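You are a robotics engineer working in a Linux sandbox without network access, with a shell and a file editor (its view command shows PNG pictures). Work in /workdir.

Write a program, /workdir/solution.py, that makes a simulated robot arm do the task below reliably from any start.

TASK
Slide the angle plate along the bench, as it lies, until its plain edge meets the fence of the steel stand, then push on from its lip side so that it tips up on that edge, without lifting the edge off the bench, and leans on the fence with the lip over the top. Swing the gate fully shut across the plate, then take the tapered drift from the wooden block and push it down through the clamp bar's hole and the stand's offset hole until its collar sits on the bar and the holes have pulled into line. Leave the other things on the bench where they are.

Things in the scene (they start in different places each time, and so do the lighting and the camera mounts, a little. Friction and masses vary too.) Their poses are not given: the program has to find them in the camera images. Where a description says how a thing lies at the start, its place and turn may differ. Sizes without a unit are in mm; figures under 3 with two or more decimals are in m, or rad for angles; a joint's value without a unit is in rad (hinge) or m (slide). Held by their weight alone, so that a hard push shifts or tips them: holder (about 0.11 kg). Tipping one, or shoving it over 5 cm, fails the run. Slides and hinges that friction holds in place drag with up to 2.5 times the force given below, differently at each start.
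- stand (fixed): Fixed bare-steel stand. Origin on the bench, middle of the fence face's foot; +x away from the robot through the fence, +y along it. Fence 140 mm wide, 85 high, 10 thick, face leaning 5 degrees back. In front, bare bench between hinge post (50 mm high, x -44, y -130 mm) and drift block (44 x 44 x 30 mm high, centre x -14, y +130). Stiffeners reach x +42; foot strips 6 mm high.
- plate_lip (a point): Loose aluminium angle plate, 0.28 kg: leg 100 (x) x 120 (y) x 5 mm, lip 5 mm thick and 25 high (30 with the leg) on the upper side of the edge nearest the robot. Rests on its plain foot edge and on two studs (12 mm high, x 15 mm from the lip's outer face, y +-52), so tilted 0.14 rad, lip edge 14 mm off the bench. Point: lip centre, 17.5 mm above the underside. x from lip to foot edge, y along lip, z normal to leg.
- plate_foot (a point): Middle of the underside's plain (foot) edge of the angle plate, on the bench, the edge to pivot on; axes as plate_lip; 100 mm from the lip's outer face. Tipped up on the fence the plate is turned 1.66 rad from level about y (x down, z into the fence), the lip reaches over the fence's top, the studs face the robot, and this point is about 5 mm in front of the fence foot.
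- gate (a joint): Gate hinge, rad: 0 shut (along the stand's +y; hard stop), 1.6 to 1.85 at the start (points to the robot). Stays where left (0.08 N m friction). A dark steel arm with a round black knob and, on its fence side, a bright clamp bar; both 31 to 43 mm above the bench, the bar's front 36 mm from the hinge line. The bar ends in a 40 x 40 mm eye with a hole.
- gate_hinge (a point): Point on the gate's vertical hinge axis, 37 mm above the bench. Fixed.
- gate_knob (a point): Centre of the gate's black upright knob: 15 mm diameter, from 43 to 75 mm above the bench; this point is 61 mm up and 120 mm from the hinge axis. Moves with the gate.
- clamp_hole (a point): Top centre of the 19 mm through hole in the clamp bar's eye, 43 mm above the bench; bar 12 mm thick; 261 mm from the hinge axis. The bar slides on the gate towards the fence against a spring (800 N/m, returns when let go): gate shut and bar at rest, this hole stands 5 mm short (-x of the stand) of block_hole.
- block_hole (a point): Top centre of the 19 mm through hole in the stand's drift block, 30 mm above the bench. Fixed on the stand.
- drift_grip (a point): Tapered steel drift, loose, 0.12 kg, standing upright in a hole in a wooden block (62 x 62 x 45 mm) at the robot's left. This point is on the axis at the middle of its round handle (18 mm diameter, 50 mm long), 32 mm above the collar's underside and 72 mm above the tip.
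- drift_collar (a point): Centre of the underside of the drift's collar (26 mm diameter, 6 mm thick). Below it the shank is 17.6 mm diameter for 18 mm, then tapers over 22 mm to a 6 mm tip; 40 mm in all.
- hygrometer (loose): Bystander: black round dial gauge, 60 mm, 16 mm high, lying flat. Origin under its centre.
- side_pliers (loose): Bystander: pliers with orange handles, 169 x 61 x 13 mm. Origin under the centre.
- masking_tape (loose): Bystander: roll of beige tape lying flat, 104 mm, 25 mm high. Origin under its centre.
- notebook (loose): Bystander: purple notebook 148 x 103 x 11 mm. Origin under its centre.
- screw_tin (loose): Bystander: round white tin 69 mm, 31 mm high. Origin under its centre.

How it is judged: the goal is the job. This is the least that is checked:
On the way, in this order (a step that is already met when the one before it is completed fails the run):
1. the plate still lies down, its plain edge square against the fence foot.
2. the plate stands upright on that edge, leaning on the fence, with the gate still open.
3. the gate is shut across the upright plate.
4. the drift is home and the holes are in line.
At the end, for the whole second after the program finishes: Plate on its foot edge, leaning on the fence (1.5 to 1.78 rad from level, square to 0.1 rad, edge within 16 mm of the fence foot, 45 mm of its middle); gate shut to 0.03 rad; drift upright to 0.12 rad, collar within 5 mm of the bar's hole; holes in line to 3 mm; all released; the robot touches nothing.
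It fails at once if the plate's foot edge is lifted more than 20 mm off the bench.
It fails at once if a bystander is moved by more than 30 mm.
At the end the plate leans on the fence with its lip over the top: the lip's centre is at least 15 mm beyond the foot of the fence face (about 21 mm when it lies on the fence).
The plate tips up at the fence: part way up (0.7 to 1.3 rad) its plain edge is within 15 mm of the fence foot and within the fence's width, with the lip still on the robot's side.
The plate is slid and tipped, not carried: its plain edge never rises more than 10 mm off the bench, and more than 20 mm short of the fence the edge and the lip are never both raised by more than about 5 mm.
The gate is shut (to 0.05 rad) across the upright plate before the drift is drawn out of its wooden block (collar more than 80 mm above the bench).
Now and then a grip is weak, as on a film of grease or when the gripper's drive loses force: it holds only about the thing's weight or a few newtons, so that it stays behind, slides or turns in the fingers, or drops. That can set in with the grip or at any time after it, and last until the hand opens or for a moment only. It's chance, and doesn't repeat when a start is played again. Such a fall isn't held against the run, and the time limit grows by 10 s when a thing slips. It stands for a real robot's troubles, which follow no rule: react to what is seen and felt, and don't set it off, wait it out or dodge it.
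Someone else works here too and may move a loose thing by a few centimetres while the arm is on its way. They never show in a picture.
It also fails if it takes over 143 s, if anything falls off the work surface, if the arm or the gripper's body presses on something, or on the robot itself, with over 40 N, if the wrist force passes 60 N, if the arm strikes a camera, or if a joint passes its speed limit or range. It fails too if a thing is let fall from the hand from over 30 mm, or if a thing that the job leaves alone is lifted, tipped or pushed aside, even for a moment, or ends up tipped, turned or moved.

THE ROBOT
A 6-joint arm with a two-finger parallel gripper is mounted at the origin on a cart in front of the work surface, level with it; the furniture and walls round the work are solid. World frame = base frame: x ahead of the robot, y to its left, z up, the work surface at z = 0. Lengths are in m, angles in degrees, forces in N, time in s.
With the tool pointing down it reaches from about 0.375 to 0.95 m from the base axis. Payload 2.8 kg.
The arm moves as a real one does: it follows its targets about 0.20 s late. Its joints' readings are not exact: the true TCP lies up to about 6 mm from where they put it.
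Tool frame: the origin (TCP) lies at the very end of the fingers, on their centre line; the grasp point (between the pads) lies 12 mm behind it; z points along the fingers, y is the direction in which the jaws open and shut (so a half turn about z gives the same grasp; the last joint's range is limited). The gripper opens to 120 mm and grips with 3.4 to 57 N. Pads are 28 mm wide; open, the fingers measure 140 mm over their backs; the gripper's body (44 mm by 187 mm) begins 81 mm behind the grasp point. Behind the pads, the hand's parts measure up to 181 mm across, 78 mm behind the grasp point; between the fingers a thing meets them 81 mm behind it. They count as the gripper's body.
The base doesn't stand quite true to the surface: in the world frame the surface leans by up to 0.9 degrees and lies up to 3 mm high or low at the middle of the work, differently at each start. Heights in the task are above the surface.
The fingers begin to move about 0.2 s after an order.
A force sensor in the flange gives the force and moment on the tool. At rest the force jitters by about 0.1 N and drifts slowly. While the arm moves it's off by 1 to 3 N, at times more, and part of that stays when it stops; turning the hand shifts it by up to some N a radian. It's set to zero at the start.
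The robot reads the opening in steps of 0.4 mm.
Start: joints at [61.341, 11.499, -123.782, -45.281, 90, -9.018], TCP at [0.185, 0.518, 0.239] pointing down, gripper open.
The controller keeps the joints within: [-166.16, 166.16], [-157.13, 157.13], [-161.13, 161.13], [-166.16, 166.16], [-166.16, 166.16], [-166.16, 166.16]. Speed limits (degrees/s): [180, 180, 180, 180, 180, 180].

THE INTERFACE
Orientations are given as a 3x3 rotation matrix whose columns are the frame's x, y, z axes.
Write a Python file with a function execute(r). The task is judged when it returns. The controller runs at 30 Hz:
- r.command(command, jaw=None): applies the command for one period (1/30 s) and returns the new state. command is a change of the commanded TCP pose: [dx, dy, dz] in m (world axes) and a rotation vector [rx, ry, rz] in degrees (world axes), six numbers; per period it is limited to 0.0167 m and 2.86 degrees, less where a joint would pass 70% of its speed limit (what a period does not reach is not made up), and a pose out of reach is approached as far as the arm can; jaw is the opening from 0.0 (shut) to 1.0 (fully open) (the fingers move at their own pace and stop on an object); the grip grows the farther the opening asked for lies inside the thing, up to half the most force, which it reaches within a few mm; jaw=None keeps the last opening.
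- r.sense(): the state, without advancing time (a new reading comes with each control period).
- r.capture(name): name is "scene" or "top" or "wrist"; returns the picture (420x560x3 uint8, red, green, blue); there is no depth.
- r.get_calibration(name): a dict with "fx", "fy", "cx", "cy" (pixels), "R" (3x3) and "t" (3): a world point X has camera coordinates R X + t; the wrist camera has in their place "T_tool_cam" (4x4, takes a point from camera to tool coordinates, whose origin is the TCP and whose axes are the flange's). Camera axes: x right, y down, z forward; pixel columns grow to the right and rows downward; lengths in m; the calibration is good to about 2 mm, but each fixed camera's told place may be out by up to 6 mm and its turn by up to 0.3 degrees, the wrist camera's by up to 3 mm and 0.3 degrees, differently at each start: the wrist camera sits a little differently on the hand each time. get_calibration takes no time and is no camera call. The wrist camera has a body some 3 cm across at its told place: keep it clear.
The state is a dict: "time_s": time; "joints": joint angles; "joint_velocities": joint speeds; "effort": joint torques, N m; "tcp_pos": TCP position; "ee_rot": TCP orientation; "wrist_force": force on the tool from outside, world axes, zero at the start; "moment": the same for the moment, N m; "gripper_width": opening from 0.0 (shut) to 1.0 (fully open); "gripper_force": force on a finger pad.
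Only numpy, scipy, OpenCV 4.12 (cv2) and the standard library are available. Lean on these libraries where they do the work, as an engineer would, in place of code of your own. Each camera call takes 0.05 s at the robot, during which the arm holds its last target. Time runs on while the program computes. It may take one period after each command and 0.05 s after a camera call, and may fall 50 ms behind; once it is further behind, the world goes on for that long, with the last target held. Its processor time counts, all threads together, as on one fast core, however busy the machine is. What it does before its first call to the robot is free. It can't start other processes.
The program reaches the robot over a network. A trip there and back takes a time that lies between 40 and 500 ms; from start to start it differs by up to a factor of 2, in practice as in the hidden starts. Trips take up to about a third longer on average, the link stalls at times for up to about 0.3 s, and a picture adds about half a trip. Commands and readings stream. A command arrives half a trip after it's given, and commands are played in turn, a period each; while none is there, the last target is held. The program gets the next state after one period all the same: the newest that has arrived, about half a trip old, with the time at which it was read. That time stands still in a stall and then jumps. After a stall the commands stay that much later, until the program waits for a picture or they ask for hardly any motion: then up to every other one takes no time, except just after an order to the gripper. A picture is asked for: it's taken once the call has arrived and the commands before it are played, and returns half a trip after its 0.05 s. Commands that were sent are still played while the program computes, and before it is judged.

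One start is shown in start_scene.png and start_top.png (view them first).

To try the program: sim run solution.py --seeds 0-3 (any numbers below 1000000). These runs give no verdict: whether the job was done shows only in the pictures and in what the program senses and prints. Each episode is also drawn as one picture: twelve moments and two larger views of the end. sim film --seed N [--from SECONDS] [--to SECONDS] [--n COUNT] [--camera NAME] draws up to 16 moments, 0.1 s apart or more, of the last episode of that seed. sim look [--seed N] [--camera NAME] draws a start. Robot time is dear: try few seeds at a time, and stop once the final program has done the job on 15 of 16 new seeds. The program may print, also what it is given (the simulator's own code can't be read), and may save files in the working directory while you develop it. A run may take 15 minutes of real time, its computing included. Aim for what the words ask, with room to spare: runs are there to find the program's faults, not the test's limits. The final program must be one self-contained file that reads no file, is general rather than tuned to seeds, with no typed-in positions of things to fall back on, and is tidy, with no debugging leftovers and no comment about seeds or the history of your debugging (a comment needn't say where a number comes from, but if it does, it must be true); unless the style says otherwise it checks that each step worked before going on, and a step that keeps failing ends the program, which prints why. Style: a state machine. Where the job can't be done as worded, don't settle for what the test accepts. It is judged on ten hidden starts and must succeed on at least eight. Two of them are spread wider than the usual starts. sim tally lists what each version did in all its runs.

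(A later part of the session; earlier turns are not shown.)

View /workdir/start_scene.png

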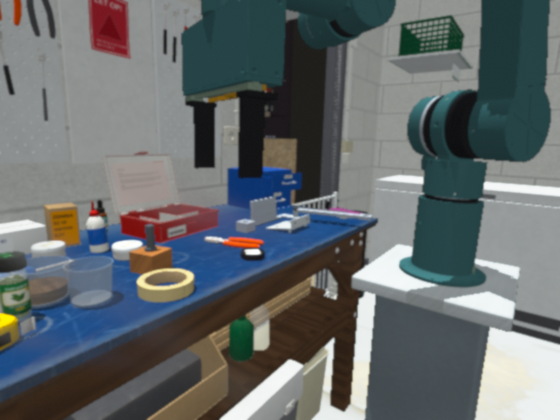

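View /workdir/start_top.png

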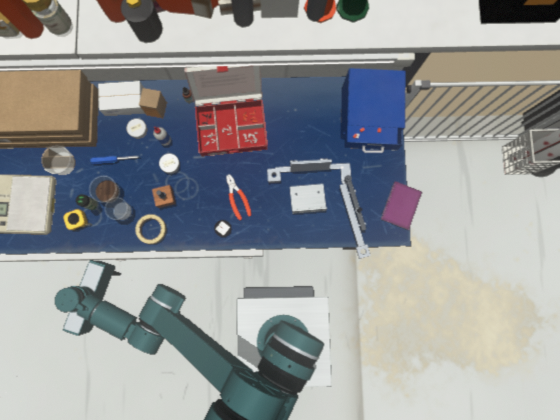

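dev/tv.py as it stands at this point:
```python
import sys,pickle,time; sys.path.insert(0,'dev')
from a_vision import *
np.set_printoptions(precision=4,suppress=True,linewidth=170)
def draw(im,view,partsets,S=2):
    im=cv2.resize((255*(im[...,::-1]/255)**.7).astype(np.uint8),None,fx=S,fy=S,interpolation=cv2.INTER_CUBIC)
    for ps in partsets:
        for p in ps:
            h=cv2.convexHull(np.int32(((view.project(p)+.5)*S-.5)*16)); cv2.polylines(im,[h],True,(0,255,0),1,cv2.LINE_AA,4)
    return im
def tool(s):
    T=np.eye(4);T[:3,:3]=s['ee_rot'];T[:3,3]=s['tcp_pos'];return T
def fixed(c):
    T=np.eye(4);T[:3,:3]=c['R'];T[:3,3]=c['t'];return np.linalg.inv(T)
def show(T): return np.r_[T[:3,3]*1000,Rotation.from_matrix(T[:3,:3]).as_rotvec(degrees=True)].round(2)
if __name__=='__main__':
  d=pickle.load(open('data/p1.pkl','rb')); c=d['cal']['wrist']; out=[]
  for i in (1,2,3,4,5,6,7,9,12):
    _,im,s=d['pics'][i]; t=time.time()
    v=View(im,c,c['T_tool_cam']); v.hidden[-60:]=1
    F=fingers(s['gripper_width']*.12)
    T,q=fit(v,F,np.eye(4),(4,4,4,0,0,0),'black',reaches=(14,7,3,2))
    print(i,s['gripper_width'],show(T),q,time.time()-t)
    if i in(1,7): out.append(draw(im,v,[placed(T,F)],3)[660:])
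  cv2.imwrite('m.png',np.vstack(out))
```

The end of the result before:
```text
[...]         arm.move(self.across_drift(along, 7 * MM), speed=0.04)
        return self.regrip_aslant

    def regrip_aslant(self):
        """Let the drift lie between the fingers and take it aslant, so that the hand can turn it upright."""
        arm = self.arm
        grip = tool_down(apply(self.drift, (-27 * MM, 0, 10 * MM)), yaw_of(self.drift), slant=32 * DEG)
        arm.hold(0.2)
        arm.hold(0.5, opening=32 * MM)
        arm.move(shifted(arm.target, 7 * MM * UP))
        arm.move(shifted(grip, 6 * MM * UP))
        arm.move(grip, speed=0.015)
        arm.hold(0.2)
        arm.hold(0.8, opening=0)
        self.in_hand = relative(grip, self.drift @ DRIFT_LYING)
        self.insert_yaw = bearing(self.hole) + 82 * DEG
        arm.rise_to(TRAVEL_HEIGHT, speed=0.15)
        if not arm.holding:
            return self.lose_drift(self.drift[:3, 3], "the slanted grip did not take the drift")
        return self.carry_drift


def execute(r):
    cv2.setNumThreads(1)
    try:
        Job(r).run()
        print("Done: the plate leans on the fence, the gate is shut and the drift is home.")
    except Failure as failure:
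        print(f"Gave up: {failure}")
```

```bash
cd /workdir; (cat dev/trial.py; echo "GRIPMAP=False;FRAC=[0.0]"; cat dev/drop_hook.py) > dev/trial_dropA.py
(cat dev/trial.py; cat <<'E'
_take=Job.take_drift
def take_drift(self):
    global GRIP_HEIGHT
    if hasattr(self,'once'): return _take(self)
    self.once=1; GRIP_HEIGHT=40*MM; nxt=_take(self); GRIP_HEIGHT=16*MM
    self.in_hand=pose((0,0,-24*MM))@self.in_hand
    return nxt
Job.take_drift=take_drift
E
) > dev/trial_slid.py
sim run dev/trial_dropA.py --seeds 191 | grep -v "  [a-z_]*$"; sim run dev/trial_slid.py --seeds 207 | grep -v "  [a-z_]*$"
cat > dev/t6.py <<'E'
import sys,glob; sys.path.insert(0,'dev')
from tv import *
rng=np.random.default_rng(0)
for f in sorted(glob.glob('data/run_*.pkl')):
    d=pickle.load(open(f,'rb'));c=d['cal']['wrist'];ev=d['ev']
    P=[(e[1],ev[i+1][1]) for i,e in enumerate(ev) if e[0]=='capture' and e[2]=='wrist']
    def V(i):
        im,s=P[i];T=tool(s);return View(im,c,T@c['T_tool_cam'],placed(T,fingers(s['gripper_width']*.12))),T
    top=View(next(e[1] for e in ev if e[0]=='capture'),d['cal']['top'],fixed(d['cal']['top']))
    S0,_=search(top,STAND,turned(level((.6,0,0),0),range(-12,13,1)),.3)
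    P0,_=search(top,LYING_PLATE,turned(S0@pose((-.06,0,0)),range(-20,21,2),(-.05,0,0)),.07)
    v,T=V(0);S,_=search(v,STAND,turned(S0,range(-6,7,2)),.035);S,_=fit(v,STAND,S,(5,5,5,.5,.5,2))
    Pl,_=search(v,LYING_PLATE,turned(S@pose((-.06,0,0)),range(-36,37,4),(-.05,0,0)),.09);Pl,_=fit(v,LYING_PLATE,Pl,(5,5,1.5,0,0,4))
    v,T=V(1);ok=0
    for a in np.arange(0,6.2,.8):
        g=shifted(Pl@level((0,0,0),.2*np.sin(3*a)),(.045*np.cos(a),.045*np.sin(a),0))
        r,_=search(v,LYING_PLATE,turned(g,range(-36,37,4),(-.05,0,0)),.06,others=placed(S,STAND));r,q=fit(v,LYING_PLATE,r,(5,5,1.5,0,0,4),reaches=(14,7,3,2))
        ok+=q>.6 and np.linalg.norm(r[:3,3]-Pl[:3,3])<.006
    i=next(i for i,(im,s) in enumerate(P) if s['tcp_pos'][1]>.15 and abs(s['tcp_pos'][2]-.133)<.012);v,T=V(i);ok2=0
    for a in np.arange(0,6.2,.8):
        g=level((T[0,3]+.015+.05*np.cos(a),T[1,3]+.05*np.sin(a),0),0)
        r,_=search(v,HOLDER,turned(g,range(0,90,5)),.09,'wood',inlay=DRIFT_IN_HOLDER);r,q=fit(v,HOLDER,r,(5,5,2,0,0,4),'wood',others=placed(r,DRIFT_IN_HOLDER));ok2+=q>.8
    print(f,'plate top->wrist shift',(show(relative(S,Pl))-show(relative(S0,P0)))[[0,1,5]].round(0),'ok',ok,ok2)
E
python3 dev/t6.py
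```

```text
seed 191: ran (82.66 s, 1.36 s of it while the program computed)
  peaks (forces smoothed over 0.04 s; joint_speed as a share of its limit): {'wrist_N': 16.66, 'joint_speed': 0.26}
  printed:
    /workdir/data/run_20606.pkl
    DBG fingers 0.9038461538461539
       5.2 s  DBG stand 0.94 [630.3, -64.5, 0.9, -0.3, -0.3, -1.5] cam [-0.6, 0.7, 1.6, 0.0, -0.0, 0.0]
       5.2 s  DBG gate 0.49 1.632
       5.2 s  DBG plate 1.00 [-60.7, 22.2, -0.6, 0.0, -0.0, 6.2]
       7.5 s  DBG plate 1.00 [-62.4, 22.4, -1.4, 0.0, -0.0, 6.3]
      17.4 s  DBG short 0.13 [-113.4, 0.0, 4.6, -179.7, 0.0, 0.4]
      18.4 s  DBG at fence 0.99 [-0.8, 0.9, -1.2, 0.0, 0.0, 0.2]
      28.3 s  DBG upright 0.99 [-5.4, 0.8, -0.9, 0.1, 95.3, -0.1]
      28.3 s  DBG gate 0.49 1.631
      43.4 s  DBG near 0.94 [-0.2, -0.6, -1.3, 0.0, 0.0, 0.0]
      43.4 s  DBG gate 0.73 0.002
      45.8 s  DBG holder 1.00 [491.3, 238.6, 2.2, 0.0, 0.0, 15.7] moved 6.7
      45.8 s  DBG standing 1.00 [-0.1, -0.1, 0.0, 0.1, 0.3, 0.0]
      48.1 s  DBG between 0.95 [-0.1, -0.3, -0.0, 0.2, 0.2, -0.0]
    drop at 0.0
      57.1 s    the drift slipped out of the fingers
      59.5 s  DBG lying 0.29 [642.2, 354.6, -0.2, -0.4, -0.3, -97.5]
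      59.5 s  DBG lying 0.40 [313.5, 488.0, -1.4, -0.3, 0.2, 87.2]
      59.5 s  DBG lying 0.32 [313.5, 283.7, -1.3, -0.0, 0.0, 88.3]
      59.5 s  DBG lying 0.29 [314.0, -7.3, -1.8, -0.0, -0.0, -86.2]
      59.5 s    the drift is not on this part of the bench
      62.0 s  DBG holder 1.00 [490.6, 238.7, 1.2, 0.0, 0.0, 15.1] moved 0.7
      62.0 s  DBG standing 1.00 [-0.2, -0.3, 0.0, 0.2, 0.4, 0.0]
      64.4 s  DBG between 0.96 [0.3, 0.1, 0.0, 0.3, -0.4, 0.0]
      71.2 s  DBG held 28.5 0.88 [0.5, 0.0, 1.1, 0.0, 0.3, 0.0]
      74.9 s  DBG light 17.6 13.2 [-2.4 -1.2  1. ]
      77.3 s  DBG seat [0.0, 0.0, -2.1, 0.0, -0.0, -0.0]
      81.1 s  DBG near 0.96 [0.1, 0.4, 0.6, 0.0, 0.0, 0.0]
      81.1 s  DBG final 1.00 [-2.0, -0.1, -1.3, 1.5, -2.5, 0.0]
      81.1 s  DBG bar 0.95 [3.1, 0.0, 0.0, 0.0, 0.0, 0.0]
      81.1 s  DBG upright 0.97 [-5.2, 0.9, -0.0, 0.1, 95.2, -0.1]
    Done: the plate leans on the fence, the gate is shut and the drift is home.
seed 191 drawn, picture: /workdir/pics/film_19_191.png
1 run
seed 207: ran (73.63 s, 0.9 s of it while the program computed)
  peaks (forces smoothed over 0.04 s; joint_speed as a share of its limit): {'wrist_N': 16.85, 'joint_speed': 0.26}
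  printed:
    /workdir/data/run_45263.pkl
    DBG fingers 0.9285714285714286
       5.8 s  DBG stand 0.92 [612.4, -122.0, -0.5, -0.5, 0.8, -4.0] cam [-3.0, 1.5, -0.2, 0.0, -0.0, -0.0]
       5.8 s  DBG gate 0.55 1.789
       5.8 s  DBG plate 1.00 [-52.2, 13.8, -0.4, -0.0, -0.0, 10.7]
       8.5 s  DBG plate 1.00 [-54.0, 14.3, -1.8, -0.0, -0.0, 10.7]
      18.6 s  DBG short -0.01 [-113.3, -0.0, 4.2, -179.5, -0.0, -1.2]
      19.9 s  DBG at fence 1.00 [-0.6, -0.0, -1.4, -0.0, -0.0, 0.1]
      29.9 s  DBG upright 0.99 [-5.7, 0.1, -0.7, 0.1, 95.5, -0.1]
      29.9 s  DBG gate 0.60 1.788
      46.4 s  DBG near 0.92 [-0.3, 0.1, -1.2, -0.0, -0.0, -0.0]
      46.4 s  DBG gate 0.87 0.000
      50.1 s  DBG holder 1.00 [605.1, 370.6, -3.4, 0.0, 0.0, 87.7] moved 7.8
      50.1 s  DBG standing 1.00 [0.4, 0.1, 0.0, -0.3, 1.1, 0.0]
      52.8 s  DBG between 0.98 [-0.3, -0.4, 0.0, -0.1, 0.0, -0.0]
      60.5 s  DBG held 28.5 0.93 [0.8, 0.3, -22.7, -0.0, -0.2, 0.0]
      64.3 s  DBG light 17.6 11.4 [-1.5  0.7  0.9]
      67.9 s  DBG seat [0.0, 0.0, -0.8, -0.0, 0.0, -0.0]
      72.0 s  DBG near 0.96 [0.3, -0.2, 0.9, -0.0, -0.0, -0.0]
      72.0 s  DBG final 0.97 [-1.9, 0.0, -0.3, 0.9, -2.2, -0.0]
      72.0 s  DBG bar 0.96 [2.9, 0.0, 0.0, -0.0, -0.0, -0.0]
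      72.0 s  DBG upright 0.97 [-6.1, 0.0, -0.2, 0.0, 95.7, -0.0]
    Done: the plate leans on the fence, the gate is shut and the drift is home.
seed 207 drawn, picture: /workdir/pics/film_20_207.png
1 run
data/run_15735.pkl plate top->wrist shift [-0. -3.  0.] ok 8 8
data/run_19133.pkl plate top->wrist shift [ 1. -1. -0.] ok 8 8
data/run_20606.pkl plate top->wrist shift [-0. -1.  0.] ok 8 8
data/run_21520.pkl plate top->wrist shift [1. 1. 0.] ok 8 8
data/run_28898.pkl plate top->wrist shift [-0. -0.  2.] ok 8 8
data/run_33260.pkl plate top->wrist shift [-0.  0. -1.] ok 8 8
data/run_33748.pkl plate top->wrist shift [-1. -2. -1.] ok 8 8
data/run_3564.pkl plate top->wrist shift [-0. -1. -1.] ok 8 7
data/run_37829.pkl plate top->wrist shift [ 3. -1. -1.] ok 8 8
data/run_41648.pkl plate top->wrist shift [ 1. -1. -0.] ok 8 5
data/run_446924.pkl plate top->wrist shift [-1. -0. -0.] ok 8 8
data/run_45263.pkl plate top->wrist shift [2. 1. 1.] ok 8 8
data/run_45521.pkl plate top->wrist shift [-0. -2. -1.] ok 8 8
data/run_47845.pkl plate top->wrist shift [ 2.  0. -0.] ok 8 8
```

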